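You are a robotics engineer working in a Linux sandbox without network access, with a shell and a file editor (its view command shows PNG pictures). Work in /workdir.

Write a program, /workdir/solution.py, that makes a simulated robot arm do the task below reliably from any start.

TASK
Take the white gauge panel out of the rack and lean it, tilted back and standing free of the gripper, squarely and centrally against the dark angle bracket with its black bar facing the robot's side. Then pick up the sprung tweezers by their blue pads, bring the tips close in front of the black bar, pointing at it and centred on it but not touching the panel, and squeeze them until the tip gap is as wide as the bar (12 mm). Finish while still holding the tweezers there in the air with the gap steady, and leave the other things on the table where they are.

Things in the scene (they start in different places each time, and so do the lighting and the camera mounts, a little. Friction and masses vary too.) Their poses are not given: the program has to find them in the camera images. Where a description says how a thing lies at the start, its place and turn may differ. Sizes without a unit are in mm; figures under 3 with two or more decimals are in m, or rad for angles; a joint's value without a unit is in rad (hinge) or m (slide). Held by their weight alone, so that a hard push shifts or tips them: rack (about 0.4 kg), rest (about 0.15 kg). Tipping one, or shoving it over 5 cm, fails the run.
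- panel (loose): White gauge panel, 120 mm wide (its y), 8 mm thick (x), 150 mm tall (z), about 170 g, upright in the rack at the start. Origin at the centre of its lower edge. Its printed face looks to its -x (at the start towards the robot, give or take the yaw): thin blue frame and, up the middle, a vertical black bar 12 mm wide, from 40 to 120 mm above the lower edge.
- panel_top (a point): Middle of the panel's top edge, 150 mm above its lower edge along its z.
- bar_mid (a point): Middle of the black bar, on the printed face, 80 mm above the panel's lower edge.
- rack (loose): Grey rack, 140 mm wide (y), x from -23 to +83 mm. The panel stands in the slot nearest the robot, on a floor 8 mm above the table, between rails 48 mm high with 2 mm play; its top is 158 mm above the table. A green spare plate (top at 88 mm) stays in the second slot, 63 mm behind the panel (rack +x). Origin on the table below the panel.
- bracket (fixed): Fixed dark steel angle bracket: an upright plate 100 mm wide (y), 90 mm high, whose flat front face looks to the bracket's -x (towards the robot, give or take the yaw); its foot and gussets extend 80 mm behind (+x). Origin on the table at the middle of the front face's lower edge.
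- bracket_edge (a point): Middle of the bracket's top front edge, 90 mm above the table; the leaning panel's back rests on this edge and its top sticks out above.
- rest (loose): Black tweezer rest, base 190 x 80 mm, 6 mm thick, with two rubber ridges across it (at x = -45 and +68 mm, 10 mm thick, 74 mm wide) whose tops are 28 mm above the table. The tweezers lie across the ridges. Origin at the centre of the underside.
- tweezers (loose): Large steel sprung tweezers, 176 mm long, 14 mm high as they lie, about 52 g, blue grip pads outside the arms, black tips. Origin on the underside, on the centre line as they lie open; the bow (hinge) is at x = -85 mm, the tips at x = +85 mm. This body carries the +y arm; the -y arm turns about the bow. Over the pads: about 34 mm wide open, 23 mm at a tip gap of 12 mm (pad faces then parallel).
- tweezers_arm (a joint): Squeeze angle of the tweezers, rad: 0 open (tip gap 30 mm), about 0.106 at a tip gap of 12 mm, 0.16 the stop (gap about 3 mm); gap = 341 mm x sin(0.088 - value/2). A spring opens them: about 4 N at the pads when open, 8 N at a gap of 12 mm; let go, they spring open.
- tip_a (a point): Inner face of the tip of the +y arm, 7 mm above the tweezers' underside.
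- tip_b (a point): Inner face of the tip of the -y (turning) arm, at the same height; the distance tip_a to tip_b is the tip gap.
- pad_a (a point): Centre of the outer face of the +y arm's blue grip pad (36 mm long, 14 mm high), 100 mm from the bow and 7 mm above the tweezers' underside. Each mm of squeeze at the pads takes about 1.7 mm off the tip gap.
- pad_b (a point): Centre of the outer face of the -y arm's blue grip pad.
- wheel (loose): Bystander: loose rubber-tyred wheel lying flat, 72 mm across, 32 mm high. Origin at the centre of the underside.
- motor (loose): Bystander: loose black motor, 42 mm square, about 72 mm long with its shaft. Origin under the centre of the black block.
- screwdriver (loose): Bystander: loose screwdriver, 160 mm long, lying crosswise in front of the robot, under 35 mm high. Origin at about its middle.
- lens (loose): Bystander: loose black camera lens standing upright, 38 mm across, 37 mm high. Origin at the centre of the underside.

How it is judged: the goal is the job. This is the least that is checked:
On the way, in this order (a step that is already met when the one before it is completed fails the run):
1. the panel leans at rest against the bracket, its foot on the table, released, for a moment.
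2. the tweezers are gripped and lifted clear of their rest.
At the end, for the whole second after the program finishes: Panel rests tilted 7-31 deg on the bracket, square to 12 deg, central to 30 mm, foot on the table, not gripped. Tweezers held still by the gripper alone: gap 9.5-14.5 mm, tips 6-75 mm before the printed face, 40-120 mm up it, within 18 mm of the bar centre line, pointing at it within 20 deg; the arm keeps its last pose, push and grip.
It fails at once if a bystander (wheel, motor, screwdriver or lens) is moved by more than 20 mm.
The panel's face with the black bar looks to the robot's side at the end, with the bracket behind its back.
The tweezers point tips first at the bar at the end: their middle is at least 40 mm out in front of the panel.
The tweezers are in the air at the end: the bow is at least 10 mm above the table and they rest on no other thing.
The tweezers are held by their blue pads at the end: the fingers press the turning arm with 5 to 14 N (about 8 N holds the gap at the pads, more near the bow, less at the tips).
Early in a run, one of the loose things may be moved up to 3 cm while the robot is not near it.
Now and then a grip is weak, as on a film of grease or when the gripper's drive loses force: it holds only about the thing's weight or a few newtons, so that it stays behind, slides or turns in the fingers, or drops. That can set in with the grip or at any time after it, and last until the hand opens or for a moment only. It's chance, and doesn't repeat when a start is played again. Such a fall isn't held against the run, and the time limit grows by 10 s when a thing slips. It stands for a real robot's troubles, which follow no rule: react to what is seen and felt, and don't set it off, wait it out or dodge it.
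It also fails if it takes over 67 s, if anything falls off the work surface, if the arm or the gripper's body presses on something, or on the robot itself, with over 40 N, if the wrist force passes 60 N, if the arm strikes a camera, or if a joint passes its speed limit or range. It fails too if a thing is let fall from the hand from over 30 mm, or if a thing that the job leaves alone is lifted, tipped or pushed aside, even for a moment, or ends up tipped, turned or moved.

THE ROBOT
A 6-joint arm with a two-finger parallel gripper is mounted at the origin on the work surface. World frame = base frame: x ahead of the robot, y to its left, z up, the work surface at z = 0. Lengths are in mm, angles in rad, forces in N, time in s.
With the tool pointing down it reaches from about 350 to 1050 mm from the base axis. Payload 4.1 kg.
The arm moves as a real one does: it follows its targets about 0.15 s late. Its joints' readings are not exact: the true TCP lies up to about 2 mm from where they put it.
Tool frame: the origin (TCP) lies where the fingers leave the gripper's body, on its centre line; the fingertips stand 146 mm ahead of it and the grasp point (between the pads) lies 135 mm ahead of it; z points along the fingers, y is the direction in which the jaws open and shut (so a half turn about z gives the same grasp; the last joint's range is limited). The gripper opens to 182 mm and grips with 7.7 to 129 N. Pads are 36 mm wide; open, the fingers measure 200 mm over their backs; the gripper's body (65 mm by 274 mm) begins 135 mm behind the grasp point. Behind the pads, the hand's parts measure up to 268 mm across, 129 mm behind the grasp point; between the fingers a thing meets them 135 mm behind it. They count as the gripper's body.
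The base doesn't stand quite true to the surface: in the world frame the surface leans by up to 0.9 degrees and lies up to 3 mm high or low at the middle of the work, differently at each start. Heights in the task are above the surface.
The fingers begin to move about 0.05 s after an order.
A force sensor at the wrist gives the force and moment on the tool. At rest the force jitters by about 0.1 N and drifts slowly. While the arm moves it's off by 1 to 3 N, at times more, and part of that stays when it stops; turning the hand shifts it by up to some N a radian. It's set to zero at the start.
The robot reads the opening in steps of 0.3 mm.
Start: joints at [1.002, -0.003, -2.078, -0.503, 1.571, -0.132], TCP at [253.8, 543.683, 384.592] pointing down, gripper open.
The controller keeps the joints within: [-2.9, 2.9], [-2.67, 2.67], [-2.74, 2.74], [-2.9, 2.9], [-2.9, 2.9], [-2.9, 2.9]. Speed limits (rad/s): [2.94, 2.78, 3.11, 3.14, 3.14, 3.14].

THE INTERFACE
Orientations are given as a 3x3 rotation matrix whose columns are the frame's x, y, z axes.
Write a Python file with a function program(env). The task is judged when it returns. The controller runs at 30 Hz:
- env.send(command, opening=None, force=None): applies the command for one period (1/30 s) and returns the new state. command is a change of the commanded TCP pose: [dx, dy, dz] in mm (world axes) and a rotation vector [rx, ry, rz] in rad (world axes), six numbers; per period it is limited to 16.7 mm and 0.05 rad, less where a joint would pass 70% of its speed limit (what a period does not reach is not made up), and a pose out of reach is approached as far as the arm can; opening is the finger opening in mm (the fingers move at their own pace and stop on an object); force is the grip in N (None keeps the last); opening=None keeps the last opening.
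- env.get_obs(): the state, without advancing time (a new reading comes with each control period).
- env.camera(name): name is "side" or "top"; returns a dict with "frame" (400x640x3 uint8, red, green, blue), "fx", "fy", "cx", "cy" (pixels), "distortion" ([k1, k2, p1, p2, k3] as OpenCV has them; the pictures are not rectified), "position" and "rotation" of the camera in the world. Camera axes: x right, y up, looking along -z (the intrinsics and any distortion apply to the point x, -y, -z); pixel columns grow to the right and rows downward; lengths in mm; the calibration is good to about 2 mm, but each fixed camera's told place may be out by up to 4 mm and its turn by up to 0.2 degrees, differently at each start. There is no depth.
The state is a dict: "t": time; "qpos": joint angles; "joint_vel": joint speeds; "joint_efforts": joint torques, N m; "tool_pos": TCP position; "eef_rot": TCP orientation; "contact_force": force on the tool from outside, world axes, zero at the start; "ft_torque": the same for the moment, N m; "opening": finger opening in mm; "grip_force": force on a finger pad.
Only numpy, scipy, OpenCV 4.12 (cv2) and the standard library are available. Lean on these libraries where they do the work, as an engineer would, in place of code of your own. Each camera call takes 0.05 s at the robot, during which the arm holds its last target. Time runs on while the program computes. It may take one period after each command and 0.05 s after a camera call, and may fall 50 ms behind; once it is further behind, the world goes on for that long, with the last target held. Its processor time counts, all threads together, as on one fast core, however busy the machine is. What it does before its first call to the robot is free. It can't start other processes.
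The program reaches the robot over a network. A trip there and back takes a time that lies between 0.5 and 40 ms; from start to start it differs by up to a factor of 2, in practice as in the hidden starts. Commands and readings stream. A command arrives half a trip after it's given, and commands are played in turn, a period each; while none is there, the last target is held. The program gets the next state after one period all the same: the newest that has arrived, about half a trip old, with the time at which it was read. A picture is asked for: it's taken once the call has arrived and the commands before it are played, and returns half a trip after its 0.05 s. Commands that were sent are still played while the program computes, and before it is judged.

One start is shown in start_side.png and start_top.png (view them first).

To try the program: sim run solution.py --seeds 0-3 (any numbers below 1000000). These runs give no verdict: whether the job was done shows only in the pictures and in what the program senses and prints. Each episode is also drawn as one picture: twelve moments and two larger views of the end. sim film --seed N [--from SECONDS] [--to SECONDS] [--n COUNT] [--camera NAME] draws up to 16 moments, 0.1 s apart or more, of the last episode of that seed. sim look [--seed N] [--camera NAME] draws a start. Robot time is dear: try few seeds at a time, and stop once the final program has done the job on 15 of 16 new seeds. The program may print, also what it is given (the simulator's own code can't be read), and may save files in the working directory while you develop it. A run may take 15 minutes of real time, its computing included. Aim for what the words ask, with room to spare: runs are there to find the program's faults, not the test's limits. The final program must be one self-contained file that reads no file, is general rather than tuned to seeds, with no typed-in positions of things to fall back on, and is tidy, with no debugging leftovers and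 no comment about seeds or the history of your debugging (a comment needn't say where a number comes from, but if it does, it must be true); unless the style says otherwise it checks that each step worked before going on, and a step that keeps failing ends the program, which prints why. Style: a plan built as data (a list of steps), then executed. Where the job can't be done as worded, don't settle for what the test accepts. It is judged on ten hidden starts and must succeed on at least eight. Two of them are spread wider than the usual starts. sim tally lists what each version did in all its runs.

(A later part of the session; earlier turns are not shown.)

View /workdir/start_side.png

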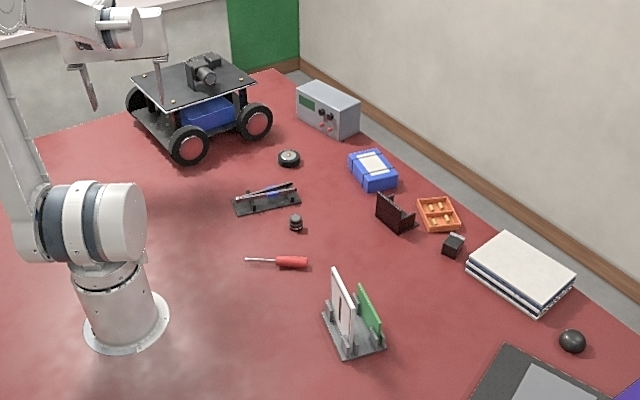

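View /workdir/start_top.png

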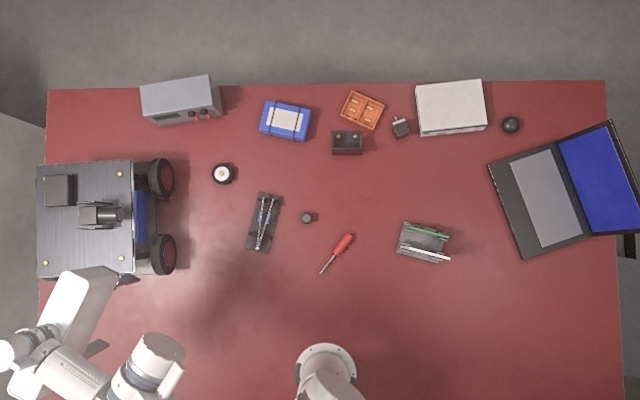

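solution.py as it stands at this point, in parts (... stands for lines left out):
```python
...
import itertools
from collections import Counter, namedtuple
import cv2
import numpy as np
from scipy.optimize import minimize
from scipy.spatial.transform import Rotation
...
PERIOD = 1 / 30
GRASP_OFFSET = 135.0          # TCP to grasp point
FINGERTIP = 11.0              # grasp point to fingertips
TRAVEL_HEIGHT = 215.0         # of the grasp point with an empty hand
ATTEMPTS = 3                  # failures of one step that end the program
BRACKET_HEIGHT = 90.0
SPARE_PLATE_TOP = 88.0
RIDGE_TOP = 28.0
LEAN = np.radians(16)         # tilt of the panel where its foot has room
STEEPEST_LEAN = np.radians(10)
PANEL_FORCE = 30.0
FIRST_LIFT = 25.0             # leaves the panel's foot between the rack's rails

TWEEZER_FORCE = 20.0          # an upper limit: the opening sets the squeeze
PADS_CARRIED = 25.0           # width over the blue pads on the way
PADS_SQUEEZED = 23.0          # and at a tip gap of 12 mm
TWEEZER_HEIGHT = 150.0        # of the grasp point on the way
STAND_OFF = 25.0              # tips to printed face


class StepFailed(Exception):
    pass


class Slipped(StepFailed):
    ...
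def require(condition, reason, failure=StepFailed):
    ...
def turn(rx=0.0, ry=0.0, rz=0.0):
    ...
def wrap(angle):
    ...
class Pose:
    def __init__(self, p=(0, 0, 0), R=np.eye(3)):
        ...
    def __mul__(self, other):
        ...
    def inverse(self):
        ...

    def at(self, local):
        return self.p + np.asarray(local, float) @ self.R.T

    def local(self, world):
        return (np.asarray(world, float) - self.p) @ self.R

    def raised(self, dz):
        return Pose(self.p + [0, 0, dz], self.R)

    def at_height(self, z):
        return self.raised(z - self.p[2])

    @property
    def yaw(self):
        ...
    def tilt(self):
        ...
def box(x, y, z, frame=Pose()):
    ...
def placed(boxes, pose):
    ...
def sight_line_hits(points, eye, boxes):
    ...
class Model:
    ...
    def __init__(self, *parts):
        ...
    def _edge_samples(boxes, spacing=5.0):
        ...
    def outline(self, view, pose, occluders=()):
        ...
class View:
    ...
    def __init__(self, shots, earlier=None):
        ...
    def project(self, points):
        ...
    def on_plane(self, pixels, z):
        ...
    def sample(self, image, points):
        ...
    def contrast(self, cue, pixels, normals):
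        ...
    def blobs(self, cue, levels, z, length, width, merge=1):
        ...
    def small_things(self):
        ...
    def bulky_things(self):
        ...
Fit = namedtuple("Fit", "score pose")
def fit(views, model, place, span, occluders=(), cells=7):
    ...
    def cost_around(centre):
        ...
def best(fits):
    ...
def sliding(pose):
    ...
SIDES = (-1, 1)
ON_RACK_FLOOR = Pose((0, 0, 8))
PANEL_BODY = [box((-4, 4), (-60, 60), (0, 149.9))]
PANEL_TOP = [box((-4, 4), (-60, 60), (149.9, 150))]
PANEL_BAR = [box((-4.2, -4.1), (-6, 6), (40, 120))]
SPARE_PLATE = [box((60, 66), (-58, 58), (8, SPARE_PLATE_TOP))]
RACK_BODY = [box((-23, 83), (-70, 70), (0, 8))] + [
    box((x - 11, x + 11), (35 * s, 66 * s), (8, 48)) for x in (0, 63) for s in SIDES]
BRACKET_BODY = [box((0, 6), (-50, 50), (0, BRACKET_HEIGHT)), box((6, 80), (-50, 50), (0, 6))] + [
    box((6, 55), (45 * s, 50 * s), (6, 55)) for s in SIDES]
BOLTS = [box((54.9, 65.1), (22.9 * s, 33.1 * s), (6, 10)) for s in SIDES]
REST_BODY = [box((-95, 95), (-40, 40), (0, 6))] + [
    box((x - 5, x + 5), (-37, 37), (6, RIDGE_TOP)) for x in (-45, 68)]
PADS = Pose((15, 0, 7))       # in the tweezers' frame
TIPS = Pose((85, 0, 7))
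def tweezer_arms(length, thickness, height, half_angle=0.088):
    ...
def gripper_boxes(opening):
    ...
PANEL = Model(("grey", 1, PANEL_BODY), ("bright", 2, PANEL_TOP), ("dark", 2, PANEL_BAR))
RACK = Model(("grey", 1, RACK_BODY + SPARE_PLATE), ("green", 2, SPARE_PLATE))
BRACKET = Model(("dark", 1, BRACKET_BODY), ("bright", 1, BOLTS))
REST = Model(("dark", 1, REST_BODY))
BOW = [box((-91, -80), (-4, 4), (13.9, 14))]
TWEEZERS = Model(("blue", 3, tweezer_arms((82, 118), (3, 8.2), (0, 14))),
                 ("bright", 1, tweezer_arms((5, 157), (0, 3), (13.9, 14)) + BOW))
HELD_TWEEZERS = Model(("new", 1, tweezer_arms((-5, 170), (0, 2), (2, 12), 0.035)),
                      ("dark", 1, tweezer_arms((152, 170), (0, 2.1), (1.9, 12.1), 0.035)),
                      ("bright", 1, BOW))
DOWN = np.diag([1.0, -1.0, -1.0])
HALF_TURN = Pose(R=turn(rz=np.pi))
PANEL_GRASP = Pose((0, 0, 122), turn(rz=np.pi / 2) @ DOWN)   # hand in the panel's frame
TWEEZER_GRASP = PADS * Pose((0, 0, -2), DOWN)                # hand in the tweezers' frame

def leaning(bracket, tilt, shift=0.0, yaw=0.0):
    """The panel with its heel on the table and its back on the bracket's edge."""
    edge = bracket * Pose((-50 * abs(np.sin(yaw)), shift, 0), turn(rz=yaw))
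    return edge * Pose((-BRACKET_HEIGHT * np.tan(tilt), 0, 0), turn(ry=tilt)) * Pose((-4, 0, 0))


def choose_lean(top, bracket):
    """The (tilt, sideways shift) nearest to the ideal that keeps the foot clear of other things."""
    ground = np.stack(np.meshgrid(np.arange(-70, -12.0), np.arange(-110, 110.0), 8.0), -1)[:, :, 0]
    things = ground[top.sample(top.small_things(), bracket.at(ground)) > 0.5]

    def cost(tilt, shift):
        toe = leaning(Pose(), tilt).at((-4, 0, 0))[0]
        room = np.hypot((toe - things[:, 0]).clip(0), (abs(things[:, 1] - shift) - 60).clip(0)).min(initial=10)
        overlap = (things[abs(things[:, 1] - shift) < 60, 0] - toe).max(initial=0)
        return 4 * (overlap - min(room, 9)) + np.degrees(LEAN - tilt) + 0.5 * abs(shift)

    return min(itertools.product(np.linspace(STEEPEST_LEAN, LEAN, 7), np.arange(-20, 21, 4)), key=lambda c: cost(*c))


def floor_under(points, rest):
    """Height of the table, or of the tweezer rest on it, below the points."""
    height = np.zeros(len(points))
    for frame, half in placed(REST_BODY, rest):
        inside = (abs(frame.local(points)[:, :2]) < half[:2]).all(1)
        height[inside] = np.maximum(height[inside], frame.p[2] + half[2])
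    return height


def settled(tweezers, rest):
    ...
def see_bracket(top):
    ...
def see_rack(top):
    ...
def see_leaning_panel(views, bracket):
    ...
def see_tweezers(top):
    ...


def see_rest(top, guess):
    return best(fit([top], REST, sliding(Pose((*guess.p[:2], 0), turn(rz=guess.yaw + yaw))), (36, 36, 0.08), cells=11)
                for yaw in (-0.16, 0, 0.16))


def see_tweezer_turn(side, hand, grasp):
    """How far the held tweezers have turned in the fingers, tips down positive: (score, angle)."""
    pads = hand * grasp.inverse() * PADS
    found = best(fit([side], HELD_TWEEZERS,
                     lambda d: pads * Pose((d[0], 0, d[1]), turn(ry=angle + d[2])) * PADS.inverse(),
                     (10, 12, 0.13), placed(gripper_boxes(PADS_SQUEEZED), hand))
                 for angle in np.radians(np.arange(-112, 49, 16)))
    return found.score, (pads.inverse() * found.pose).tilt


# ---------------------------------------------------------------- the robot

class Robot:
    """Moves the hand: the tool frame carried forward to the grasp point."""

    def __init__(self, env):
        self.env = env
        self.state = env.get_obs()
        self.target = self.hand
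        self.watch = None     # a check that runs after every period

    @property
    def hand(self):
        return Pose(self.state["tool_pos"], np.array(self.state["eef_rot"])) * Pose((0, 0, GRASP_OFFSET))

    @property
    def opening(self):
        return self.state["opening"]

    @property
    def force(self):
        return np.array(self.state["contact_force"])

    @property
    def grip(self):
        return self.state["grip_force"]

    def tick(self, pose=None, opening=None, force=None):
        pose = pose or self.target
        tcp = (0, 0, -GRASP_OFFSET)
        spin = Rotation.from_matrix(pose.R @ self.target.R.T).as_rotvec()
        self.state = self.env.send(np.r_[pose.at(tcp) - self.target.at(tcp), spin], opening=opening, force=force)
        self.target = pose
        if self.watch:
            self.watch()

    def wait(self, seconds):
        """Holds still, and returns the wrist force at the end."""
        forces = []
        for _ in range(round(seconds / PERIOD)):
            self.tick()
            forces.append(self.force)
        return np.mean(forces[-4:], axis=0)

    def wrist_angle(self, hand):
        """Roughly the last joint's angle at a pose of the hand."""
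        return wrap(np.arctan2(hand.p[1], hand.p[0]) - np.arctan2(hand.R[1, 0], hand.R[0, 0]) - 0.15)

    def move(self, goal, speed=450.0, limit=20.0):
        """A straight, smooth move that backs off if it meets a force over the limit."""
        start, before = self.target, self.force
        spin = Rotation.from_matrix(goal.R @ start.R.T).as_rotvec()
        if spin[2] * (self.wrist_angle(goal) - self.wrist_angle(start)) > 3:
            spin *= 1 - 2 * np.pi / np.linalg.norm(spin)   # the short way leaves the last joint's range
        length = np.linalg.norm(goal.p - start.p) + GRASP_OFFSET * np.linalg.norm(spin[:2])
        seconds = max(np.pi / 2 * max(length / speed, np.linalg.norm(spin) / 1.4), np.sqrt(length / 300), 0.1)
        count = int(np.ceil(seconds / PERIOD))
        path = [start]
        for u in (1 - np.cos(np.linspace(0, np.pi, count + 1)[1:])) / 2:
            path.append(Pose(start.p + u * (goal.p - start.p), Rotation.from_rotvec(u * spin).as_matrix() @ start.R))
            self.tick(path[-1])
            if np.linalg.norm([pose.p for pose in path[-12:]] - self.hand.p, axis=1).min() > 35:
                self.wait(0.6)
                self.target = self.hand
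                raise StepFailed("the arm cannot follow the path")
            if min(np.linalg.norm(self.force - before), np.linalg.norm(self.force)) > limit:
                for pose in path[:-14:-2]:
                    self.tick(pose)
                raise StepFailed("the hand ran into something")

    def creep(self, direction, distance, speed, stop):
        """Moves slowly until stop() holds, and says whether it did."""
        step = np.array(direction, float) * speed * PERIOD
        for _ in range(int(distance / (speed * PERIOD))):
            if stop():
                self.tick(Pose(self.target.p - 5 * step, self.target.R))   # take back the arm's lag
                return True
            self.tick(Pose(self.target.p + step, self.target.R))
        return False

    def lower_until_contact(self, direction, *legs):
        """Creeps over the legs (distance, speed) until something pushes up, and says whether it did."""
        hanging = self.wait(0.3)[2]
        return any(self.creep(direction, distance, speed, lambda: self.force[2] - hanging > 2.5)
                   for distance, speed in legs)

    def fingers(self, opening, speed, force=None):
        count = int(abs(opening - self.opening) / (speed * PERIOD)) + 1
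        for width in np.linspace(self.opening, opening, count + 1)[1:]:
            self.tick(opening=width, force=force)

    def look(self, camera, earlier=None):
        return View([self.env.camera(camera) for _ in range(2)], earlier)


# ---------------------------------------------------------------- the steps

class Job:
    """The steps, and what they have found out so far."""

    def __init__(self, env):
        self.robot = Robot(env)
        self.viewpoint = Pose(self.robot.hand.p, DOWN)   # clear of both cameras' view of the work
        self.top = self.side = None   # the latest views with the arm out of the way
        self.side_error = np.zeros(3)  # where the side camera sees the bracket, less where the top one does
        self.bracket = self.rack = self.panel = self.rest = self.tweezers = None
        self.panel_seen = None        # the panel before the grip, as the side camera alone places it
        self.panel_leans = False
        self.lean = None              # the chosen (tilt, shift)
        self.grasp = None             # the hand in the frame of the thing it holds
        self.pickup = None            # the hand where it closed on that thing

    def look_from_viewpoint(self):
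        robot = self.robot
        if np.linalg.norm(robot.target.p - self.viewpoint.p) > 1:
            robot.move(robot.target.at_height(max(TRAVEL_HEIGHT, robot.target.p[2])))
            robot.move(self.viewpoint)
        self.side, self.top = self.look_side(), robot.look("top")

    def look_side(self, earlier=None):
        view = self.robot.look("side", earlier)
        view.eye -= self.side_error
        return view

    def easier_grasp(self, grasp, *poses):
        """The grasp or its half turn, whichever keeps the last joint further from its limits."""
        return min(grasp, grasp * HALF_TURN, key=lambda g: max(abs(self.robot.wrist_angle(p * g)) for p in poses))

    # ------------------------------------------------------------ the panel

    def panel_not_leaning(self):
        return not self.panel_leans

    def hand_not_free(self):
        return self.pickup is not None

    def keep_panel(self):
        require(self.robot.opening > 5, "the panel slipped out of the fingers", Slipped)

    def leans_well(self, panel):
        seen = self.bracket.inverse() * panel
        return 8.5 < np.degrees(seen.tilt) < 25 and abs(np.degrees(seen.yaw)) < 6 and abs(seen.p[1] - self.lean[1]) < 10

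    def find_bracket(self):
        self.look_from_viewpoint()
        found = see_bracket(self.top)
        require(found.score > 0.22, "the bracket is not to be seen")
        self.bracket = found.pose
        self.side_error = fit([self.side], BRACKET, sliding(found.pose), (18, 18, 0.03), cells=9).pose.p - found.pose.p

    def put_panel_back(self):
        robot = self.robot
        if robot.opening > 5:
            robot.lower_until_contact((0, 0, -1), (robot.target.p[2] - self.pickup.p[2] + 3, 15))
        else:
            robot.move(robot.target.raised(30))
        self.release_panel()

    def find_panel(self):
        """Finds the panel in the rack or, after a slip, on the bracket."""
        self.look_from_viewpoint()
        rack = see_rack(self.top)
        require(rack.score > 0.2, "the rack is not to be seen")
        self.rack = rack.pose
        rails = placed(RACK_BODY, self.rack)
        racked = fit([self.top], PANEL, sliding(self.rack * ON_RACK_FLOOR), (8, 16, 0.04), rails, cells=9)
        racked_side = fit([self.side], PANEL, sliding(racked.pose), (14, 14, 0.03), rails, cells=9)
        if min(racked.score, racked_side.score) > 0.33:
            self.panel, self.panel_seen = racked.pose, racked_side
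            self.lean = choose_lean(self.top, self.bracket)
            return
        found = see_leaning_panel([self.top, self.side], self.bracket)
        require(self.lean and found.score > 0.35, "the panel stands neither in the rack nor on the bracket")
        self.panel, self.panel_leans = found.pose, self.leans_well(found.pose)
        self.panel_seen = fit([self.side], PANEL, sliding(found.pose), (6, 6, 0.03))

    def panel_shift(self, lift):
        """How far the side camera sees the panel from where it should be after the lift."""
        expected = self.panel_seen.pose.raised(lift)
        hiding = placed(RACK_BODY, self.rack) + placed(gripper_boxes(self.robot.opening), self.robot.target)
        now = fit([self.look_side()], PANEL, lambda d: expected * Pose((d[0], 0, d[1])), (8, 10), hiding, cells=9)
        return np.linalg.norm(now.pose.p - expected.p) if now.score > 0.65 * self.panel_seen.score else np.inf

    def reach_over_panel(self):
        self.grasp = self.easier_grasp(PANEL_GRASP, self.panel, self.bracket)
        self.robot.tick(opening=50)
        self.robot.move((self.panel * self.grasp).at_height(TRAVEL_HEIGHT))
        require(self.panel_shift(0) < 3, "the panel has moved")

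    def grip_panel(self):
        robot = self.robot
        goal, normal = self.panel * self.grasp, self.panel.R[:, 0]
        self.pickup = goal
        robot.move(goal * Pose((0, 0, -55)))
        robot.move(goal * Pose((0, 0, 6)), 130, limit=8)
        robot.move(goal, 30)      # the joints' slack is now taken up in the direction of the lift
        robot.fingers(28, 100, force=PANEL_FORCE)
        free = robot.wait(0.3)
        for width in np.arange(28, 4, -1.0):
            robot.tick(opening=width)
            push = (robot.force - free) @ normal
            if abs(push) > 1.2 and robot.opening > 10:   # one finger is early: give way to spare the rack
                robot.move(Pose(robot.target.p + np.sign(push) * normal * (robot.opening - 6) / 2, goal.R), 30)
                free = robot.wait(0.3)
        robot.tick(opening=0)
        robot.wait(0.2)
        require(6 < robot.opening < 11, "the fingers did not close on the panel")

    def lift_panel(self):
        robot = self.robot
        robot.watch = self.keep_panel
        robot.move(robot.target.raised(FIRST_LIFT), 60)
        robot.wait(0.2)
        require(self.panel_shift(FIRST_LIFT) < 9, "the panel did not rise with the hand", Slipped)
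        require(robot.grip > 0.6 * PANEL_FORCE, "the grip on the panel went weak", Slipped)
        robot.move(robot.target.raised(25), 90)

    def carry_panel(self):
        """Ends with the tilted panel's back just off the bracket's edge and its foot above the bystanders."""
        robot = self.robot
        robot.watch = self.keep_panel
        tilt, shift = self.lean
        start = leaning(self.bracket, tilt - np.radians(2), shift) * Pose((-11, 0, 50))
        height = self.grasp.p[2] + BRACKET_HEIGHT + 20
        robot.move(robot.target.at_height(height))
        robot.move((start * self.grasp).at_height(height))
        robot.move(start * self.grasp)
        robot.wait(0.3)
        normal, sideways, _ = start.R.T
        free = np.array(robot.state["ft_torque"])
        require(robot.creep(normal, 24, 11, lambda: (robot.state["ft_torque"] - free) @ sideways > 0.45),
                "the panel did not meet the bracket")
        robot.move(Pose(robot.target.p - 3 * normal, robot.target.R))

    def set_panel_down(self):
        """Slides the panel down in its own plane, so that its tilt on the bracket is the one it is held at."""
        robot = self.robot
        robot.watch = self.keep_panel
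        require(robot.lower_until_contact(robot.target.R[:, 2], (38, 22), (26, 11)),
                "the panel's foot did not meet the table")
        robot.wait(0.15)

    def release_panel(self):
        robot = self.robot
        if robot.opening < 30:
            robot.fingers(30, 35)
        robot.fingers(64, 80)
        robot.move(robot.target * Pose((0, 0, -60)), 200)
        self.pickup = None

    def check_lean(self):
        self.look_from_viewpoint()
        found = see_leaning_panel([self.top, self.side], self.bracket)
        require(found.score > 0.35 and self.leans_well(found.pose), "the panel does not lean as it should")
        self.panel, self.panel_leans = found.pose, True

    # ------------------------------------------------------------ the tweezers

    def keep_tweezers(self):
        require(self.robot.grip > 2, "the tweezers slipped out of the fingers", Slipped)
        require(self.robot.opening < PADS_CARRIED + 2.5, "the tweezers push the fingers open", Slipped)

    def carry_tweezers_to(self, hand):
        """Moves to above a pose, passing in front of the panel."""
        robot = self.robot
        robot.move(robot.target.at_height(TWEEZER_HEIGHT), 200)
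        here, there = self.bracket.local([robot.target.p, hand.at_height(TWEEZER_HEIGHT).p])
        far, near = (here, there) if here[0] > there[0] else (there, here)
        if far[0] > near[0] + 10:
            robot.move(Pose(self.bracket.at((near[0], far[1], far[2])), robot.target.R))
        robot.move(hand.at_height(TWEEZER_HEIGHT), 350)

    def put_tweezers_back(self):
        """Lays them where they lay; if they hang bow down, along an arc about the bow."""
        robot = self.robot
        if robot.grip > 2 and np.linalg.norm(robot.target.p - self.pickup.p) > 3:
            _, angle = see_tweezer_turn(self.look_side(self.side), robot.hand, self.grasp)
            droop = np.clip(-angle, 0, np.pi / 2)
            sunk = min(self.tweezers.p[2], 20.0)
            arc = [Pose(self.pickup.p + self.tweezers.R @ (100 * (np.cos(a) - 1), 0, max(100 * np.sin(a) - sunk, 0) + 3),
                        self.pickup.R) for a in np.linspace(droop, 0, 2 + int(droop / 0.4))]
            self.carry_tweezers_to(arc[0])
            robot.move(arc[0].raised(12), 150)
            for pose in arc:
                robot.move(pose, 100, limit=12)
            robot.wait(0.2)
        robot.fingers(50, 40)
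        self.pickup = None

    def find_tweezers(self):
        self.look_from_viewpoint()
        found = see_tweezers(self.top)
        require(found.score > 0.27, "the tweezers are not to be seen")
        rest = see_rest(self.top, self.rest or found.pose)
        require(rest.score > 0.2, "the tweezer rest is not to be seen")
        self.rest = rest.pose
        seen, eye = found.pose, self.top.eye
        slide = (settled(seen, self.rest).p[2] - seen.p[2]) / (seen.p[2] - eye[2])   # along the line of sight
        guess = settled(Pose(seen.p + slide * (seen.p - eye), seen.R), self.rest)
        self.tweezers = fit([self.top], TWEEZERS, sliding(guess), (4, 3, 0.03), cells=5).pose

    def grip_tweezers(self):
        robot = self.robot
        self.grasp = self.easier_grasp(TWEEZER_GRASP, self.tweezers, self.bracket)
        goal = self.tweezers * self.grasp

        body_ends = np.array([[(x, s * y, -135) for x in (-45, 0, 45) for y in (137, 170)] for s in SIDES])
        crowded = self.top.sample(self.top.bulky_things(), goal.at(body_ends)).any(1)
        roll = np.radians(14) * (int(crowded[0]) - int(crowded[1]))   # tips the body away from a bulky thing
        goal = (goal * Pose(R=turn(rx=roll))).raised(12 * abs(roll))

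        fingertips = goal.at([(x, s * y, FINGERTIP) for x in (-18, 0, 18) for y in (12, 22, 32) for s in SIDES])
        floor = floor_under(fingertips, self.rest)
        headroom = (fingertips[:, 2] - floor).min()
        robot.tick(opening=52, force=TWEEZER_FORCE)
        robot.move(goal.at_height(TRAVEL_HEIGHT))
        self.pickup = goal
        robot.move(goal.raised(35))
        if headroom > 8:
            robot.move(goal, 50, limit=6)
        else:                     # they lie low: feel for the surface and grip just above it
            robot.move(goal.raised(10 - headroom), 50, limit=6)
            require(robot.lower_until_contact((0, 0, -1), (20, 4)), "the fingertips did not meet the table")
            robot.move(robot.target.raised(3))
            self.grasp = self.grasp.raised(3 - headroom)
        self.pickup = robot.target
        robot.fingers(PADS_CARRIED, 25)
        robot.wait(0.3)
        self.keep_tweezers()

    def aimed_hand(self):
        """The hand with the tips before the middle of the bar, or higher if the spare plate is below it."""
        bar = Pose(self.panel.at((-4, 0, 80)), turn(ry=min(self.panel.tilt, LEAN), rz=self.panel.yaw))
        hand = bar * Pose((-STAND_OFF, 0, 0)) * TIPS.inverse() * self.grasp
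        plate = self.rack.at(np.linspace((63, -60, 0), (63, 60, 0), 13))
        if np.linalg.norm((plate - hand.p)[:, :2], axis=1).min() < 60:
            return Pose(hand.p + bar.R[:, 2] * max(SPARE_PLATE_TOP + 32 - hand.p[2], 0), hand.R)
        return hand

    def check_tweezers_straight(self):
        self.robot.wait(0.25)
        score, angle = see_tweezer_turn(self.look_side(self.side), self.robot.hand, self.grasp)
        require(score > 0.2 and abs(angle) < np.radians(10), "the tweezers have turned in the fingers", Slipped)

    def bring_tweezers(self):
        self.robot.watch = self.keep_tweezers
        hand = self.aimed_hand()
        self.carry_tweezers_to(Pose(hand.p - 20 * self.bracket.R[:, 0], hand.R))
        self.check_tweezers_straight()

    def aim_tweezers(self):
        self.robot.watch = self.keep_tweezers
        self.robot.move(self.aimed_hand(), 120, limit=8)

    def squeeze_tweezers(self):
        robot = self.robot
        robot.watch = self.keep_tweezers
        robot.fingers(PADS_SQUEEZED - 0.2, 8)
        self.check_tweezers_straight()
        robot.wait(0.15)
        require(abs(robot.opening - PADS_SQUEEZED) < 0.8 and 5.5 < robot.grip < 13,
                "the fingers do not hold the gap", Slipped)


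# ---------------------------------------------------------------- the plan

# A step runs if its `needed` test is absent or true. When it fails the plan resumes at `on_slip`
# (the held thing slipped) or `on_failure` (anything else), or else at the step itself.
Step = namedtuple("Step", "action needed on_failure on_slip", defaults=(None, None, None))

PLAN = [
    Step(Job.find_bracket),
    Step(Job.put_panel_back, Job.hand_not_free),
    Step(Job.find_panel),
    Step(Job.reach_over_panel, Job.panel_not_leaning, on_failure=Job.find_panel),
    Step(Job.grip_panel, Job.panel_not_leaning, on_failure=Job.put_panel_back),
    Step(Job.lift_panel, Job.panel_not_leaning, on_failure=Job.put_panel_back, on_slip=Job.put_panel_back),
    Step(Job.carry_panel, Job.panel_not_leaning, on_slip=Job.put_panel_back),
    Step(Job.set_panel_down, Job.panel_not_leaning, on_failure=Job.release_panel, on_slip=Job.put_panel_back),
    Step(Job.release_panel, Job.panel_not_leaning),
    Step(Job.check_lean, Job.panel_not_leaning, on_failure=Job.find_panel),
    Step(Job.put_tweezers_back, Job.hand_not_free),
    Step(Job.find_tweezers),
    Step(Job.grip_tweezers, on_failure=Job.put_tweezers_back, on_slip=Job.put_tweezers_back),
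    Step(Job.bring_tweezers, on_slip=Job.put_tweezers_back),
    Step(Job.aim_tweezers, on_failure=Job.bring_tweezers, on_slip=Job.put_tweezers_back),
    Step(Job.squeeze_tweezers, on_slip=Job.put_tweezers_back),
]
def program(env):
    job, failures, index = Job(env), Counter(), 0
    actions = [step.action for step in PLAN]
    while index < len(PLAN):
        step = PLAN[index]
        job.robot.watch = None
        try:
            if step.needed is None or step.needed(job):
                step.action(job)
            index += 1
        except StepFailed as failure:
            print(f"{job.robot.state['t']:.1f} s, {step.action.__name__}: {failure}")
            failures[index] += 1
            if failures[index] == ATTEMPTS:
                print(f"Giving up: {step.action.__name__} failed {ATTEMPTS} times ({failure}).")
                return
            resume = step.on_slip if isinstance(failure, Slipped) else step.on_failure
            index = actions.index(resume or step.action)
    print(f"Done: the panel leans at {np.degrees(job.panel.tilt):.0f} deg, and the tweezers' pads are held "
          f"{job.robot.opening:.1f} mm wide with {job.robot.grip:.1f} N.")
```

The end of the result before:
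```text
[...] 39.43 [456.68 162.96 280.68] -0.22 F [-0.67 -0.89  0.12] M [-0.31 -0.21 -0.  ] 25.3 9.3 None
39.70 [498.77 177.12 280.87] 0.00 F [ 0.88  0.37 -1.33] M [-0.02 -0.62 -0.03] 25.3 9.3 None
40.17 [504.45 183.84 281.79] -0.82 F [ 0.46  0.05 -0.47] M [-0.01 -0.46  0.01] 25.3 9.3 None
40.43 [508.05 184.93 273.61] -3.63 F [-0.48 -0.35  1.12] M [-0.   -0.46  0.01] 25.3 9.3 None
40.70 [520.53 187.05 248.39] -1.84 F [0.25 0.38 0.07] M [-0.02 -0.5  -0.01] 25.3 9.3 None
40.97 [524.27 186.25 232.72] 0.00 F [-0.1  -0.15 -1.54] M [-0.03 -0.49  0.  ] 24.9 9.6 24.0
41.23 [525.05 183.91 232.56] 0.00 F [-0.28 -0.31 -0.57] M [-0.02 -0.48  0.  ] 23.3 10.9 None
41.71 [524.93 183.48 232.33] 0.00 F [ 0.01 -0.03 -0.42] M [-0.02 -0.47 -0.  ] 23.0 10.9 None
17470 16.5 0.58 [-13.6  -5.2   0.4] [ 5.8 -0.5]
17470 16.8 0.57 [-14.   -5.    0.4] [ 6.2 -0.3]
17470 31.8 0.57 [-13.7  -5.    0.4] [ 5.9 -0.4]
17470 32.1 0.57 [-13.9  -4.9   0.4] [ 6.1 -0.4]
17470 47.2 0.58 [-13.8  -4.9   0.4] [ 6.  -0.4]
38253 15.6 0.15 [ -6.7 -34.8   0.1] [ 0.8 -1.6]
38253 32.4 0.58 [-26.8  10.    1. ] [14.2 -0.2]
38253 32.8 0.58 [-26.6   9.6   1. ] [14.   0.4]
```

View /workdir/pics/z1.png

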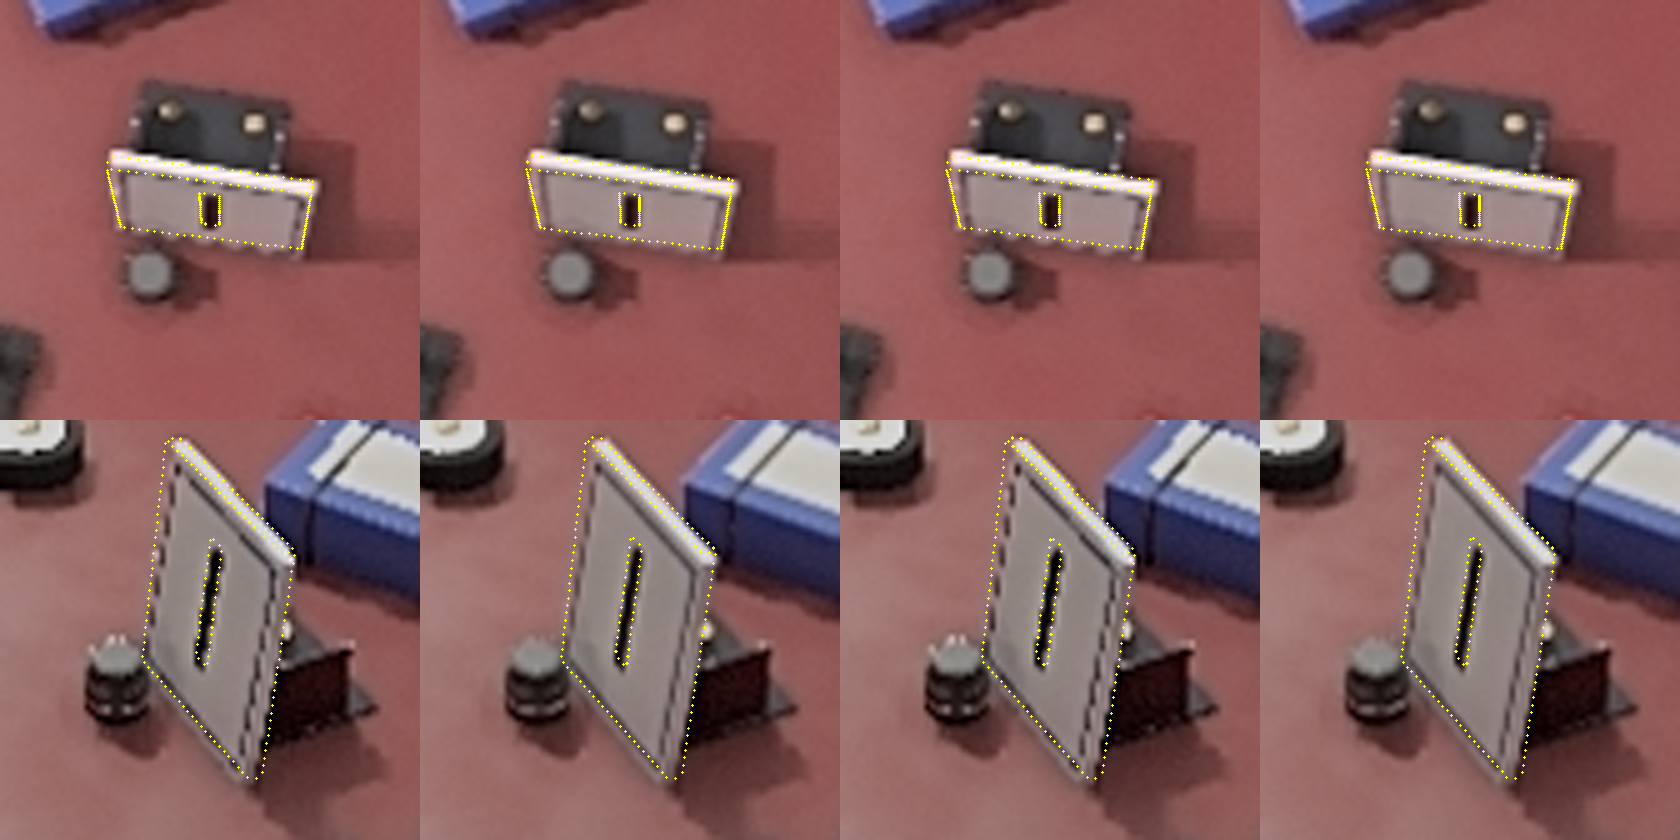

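```bash
cd /workdir; cat > rv.py <<'E'
from solution import *
import pickle,glob
ims=[]
for i,f in enumerate(sorted(glob.glob('data/start_*'))):
    d=pickle.load(open(f,'rb'));t=View(d['top'][:2])
    X,Y=np.meshgrid(np.arange(700,280,-1.),np.arange(640,380,-1.),indexing='ij')
    P=np.dstack([X,Y,X*0+193]);im=cv2.remap(t.rgb,t.project(P).astype(np.float32),None,cv2.INTER_CUBIC).clip(0,255).astype(np.uint8)[...,::-1].copy()
    m=t.sample(t.bulky_things(),P)>.5
    cv2.drawContours(im,cv2.findContours(np.uint8(m),cv2.RETR_LIST,1)[0],-1,(0,255,255));cv2.line(im,(101,0),(101,420),(0,255,0));ims.append(im)
    print(i,Y[m&(X>380)&(X<600)].min())
cv2.imwrite('pics/z1.png',np.vstack([np.hstack(ims[:7]),np.hstack(ims[7:14])]))
E
python3 rv.py
```

View /workdir/pics/z1.png

```text
0 454.0
1 449.0
2 424.0
3 441.0
4 442.0
5 446.0
6 444.0
7 442.0
8 447.0
9 444.0
10 449.0
11 439.0
12 446.0
13 458.0
14 445.0
15 449.0
```

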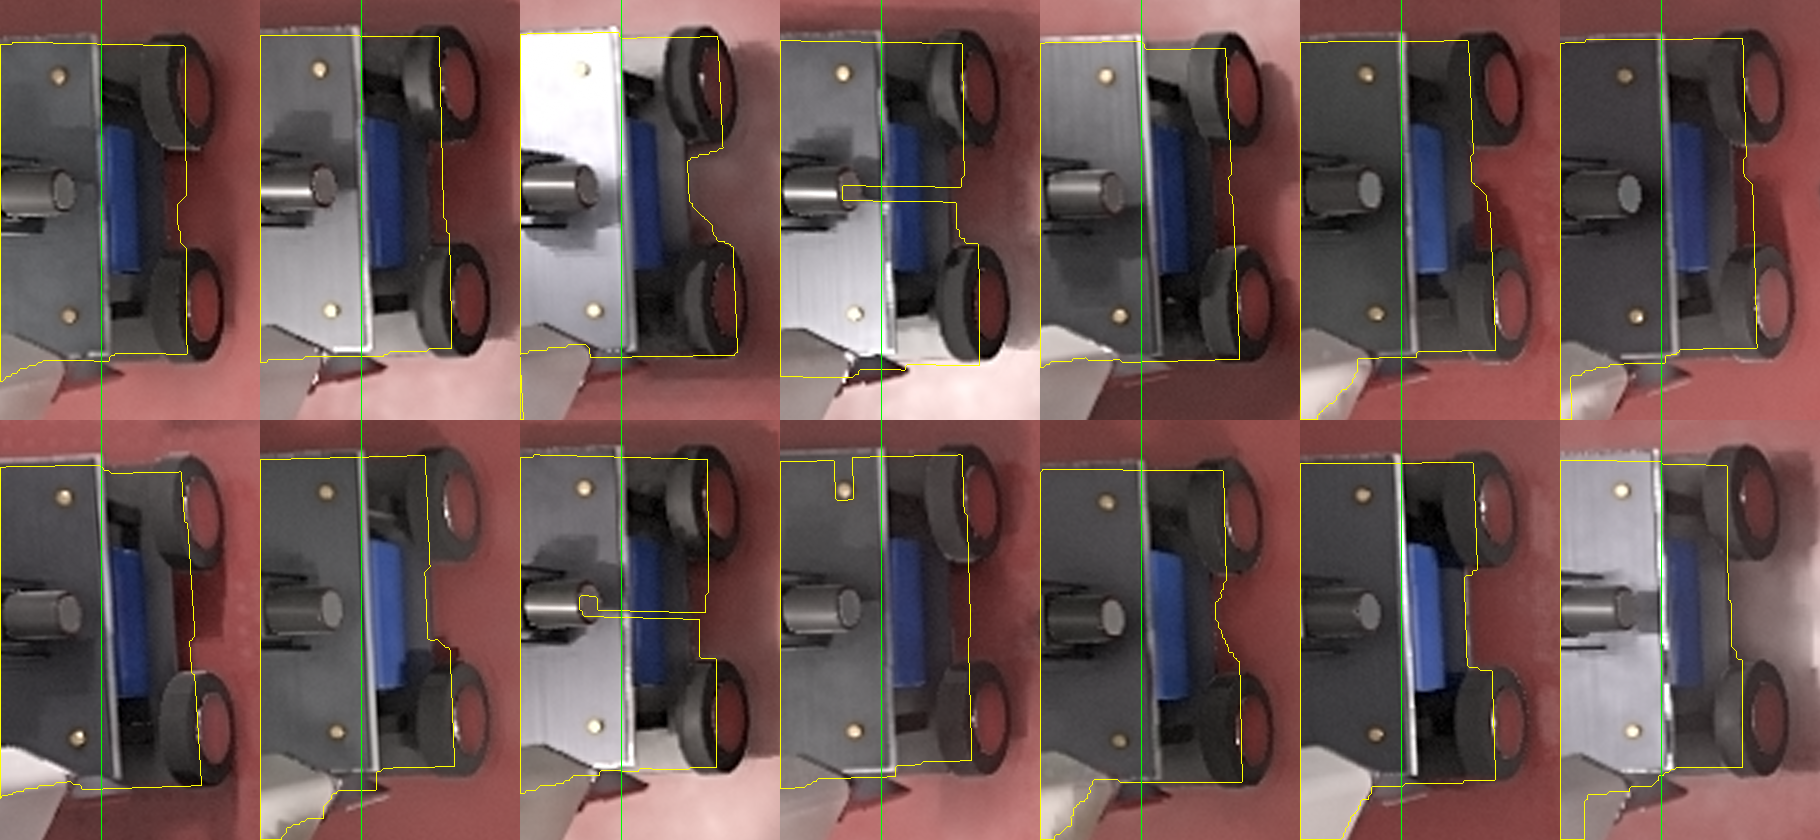

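```bash
cd /workdir; cat > ed.py <<'E'
s=open('solution.py').read()
def rep(a,b):
    global s
    assert s.count(a)==1,a
    s=s.replace(a,b)
def between(a,b,new):
    global s
    i=s.index(a);j=s.index(b,i) if b else len(s)
    s=s[:i]+new+s[j:]
def save(): open('solution.py','w').write(s)
E
python3 - <<'E'
import ed
from ed import rep,between,save
between('    def creep(','    def lower_until','''    def creep(self, direction, distance, speed, stop):
        """Moves slowly until stop() holds, and returns where the hand was then (None if never)."""
        step = np.array(direction, float) * speed * PERIOD
        for _ in range(int(distance / (speed * PERIOD))):
            if stop():
                stopped = self.hand
                self.tick(Pose(self.target.p - 5 * step, self.target.R))   # take back the arm's lag
                return stopped
            self.tick(Pose(self.target.p + step, self.target.R))
        return None

''')
between('    def lower_until','    def fingers','''    def lower_until_contact(self, *legs):
        """Creeps down the legs (distance, speed) until something pushes up, and says whether it did."""
        hanging = self.wait(0.3)[2]
        return any(self.creep((0, 0, -1), distance, speed, lambda: self.force[2] - hanging > 2.5)
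                   for distance, speed in legs)

''')
rep("lower_until_contact((0, 0, -1), (robot.target","lower_until_contact((robot.target")
rep("lower_until_contact((0, 0, -1), (20, 4))","lower_until_contact((20, 4))")
between('    def carry_panel','    def release_panel','''    def panel_over_its_place(self):
        """The panel a little steeper than it will lean, its foot high enough to clear the bystanders."""
        tilt, shift = self.lean
        steeper = Pose(R=turn(ry=-np.radians(3.5)))
        return (leaning(self.bracket, tilt, shift) * steeper).raised(50)

    def carry_panel(self):
        robot = self.robot
        robot.watch = self.keep_panel
        goal = self.panel_over_its_place() * self.grasp
        height = self.grasp.p[2] + BRACKET_HEIGHT + 20
        robot.move(robot.target.at_height(height))
        robot.move(goal.at_height(height))
        robot.move(goal)

    def feel_for_bracket(self):
        """Touches the bracket's edge with the panel's back, which takes the camera's error out of the tilt."""
        robot = self.robot
        robot.watch = self.keep_panel
        ahead, sideways, _ = self.bracket.R.T
        robot.wait(0.3)
        free = np.array(robot.state["ft_torque"])
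        touch = robot.creep(ahead, 34, 15, lambda: (robot.state["ft_torque"] - free) @ sideways > 0.45)
        require(touch, "the panel did not meet the bracket")
        gap = (touch * self.grasp.inverse()).local(self.bracket.at((0, 0, BRACKET_HEIGHT)))[0] - 4
        require(abs(gap) < 12, "the panel met something other than the bracket")
        robot.move((self.panel_over_its_place() * self.grasp).shifted(-gap * ahead), 80)

    def set_panel_down(self):
        robot = self.robot
        robot.watch = self.keep_panel
        require(robot.lower_until_contact((38, 22), (26, 11)), "the panel's foot did not meet the table")
        robot.wait(0.15)

''')
rep('''    def raised(self, dz):
        return Pose(self.p + [0, 0, dz], self.R)
''','''    def shifted(self, offset):
        return Pose(self.p + offset, self.R)

    def raised(self, dz):
        return self.shifted((0, 0, dz))
''')
rep("Pose(self.target.p - 5 * step, self.target.R)","self.target.shifted(-5 * step)")
rep("Pose(self.target.p + step, self.target.R)","self.target.shifted(step)")
rep("Pose(robot.target.p + np.sign(push) * normal * (robot.opening - 6) / 2, goal.R)","robot.target.shifted(np.sign(push) * normal * (robot.opening - 6) / 2)")
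rep("Pose(hand.p + bar.R[:, 2] * max(SPARE_PLATE_TOP + 32 - hand.p[2], 0), hand.R)","hand.shifted(bar.R[:, 2] * max(SPARE_PLATE_TOP + 32 - hand.p[2], 0))")
rep('''        hand = self.aimed_hand()
        self.carry_tweezers_to(Pose(hand.p - 20 * self.bracket.R[:, 0], hand.R))''','''        self.carry_tweezers_to(self.aimed_hand().shifted(-20 * self.bracket.R[:, 0]))''')
rep("Pose(seen.p + slide * (seen.p - eye), seen.R)","seen.shifted(slide * (seen.p - eye))")
between('''            arc = [Pose(''','''            self.carry_tweezers_to(arc''','''            arc = [self.pickup.shifted(self.tweezers.R @ (100 * (np.cos(a) - 1), 0, max(100 * np.sin(a) - sunk, 0) + 3))
                   for a in np.linspace(droop, 0, 2 + int(droop / 0.4))]
''')
rep('''    Step(Job.set_panel_down,''','''    Step(Job.feel_for_bracket, Job.panel_not_leaning, on_failure=Job.carry_panel, on_slip=Job.put_panel_back),
    Step(Job.set_panel_down,''')
between('''        goal = self.tweezers * self.grasp

''','''        fingertips =''','''        goal = self.tweezers * self.grasp
        sidestep, roll = dodge_bulky_things(self.top, goal)
        goal = (goal * Pose((0, sidestep, 0), turn(rx=roll))).raised(20 * abs(roll))
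        self.pad_allowance = 14 * abs(np.sin(roll)) - PADS_SQUEEZED * (1 - np.cos(roll))
''')
rep("robot.tick(opening=52, force","robot.tick(opening=52 + 2 * abs(sidestep), force")
rep("robot.fingers(PADS_CARRIED, 25)","robot.fingers(PADS_CARRIED + self.pad_allowance, 25)")
rep('''    def keep_tweezers(self):''','''    @property
    def pad_width(self):
        return self.robot.opening - self.pad_allowance

    def keep_tweezers(self):''')
rep("self.robot.opening < PADS_CARRIED + 2.5","self.pad_width < PADS_CARRIED + 2.5")
rep("robot.fingers(PADS_SQUEEZED - 0.2, 8)","robot.fingers(PADS_SQUEEZED + self.pad_allowance - 0.2, 8)")
rep("abs(robot.opening - PADS_SQUEEZED)","abs(self.pad_width - PADS_SQUEEZED)")
rep("{job.robot.opening:.1f} mm","{job.pad_width:.1f} mm")
rep('''closed on that thing
''','''closed on that thing
        self.pad_allowance = 0.0      # extra opening while a rolled hand holds the pads by their edges
''')
rep('''def floor_under''','''def dodge_bulky_things(top, hand):
    """(Sidestep, roll) of the hand along and about its axes that keep its long body off a tall thing.

    Seen from above, the low parts of such a thing stick out well beyond its top, so the body may
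    overlap its patch by OVERHANG. A sidestep comes first: it leaves the pads flat in the fingers.
    """
    reach = np.arange(30.0, 138)
    body = np.array([[[(x, s * y, -160) for y in reach] for x in (-33, 0, 33)] for s in SIDES])
    overlap = (top.sample(top.bulky_things(), hand.at(body)) > 0.5).sum(2).max(1)
    need = np.subtract(*(overlap - OVERHANG).clip(0))
    return np.clip(need, -18, 18), np.sign(need) * np.clip((abs(need) - 28) / GRASP_OFFSET, 0, 0.22)


def floor_under''')
rep("reach = np.arange(30.0, 138)","reach = np.arange(138.0)")
rep('''STAND_OFF = 25.0''','''OVERHANG = 62.0
STAND_OFF = 25.0''')
save()
E
cat > dbg.py <<'E'
def _wrap(name,show):
    f=globals()[name]
    def g(*a):
        r=f(*a);print(name,show(r));return r
    globals()[name]=g
_wrap('dodge_bulky_things',lambda r:np.round(r,2))
_wrap('choose_lean',lambda r:(round(float(np.degrees(r[0]))),int(r[1])))
_wrap('see_tweezer_turn',lambda r:'%.2f %.1f'%(r[0],np.degrees(r[1])))
_sl=see_leaning_panel
def see_leaning_panel(v,b):
    f=_sl(v,b);r=b.inverse()*f.pose;print('lean %.2f tilt %.1f yaw %.1f y %.1f'%(f.score,np.degrees(r.tilt),np.degrees(r.yaw),r.p[1]));return f
E
cat solution.py dbg.py rec.py > dev.py; for s in 1 2 10; do sim run dev.py --seeds $s | grep -v -e printed & done; wait
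```

```text
seed 1: ran (32.35 s, 0.78 s of it while the program computed)
  peaks (forces smoothed over 0.04 s; joint_speed as a share of its limit): {'wrist_N': 10.13, 'joint_speed': 0.36}
    choose_lean (16, 0)
    lean 0.54 tilt 15.4 yaw 0.9 y 4.2
    dodge_bulky_things [0. 0.]
    see_tweezer_turn 0.43 1.3
    see_tweezer_turn 0.42 1.2
    Done: the panel leans at 15 deg, and the tweezers' pads are held 23.0 mm wide with 8.1 N.
    log 8699
seed 1 drawn, picture: /workdir/pics/film_50_1.png
1 run
seed 10: ran (32.7 s, 0.65 s of it while the program computed)
  peaks (forces smoothed over 0.04 s; joint_speed as a share of its limit): {'wrist_N': 10.19, 'joint_speed': 0.41}
    choose_lean (14, 8)
    lean 0.58 tilt 13.9 yaw -0.3 y 10.7
    dodge_bulky_things [18.  0.]
    see_tweezer_turn 0.30 -2.8
    see_tweezer_turn 0.45 5.4
    Done: the panel leans at 14 deg, and the tweezers' pads are held 23.0 mm wide with 7.8 N.
    log 38253
seed 10 drawn, picture: /workdir/pics/film_49_10.png
1 run
seed 2: ran (57.63 s, 0.78 s of it while the program computed)
  peaks (forces smoothed over 0.04 s; joint_speed as a share of its limit): {'wrist_N': 16.02, 'joint_speed': 0.3}
    choose_lean (10, 0)
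    lean 0.58 tilt 7.1 yaw 1.3 y 1.3
    19.1 s, check_lean: the panel does not lean as it should
    lean 0.59 tilt 7.8 yaw 1.6 y 1.1
    lean 0.59 tilt 7.0 yaw 1.4 y 1.3
    37.6 s, check_lean: the panel does not lean as it should
    lean 0.59 tilt 7.4 yaw 1.4 y 1.1
    lean 0.59 tilt 7.0 yaw 1.3 y 1.8
    55.8 s, check_lean: the panel does not lean as it should
    Giving up: check_lean failed 3 times (the panel does not lean as it should).
    log 17470
seed 2 drawn, picture: /workdir/pics/film_51_2.png
1 run
```

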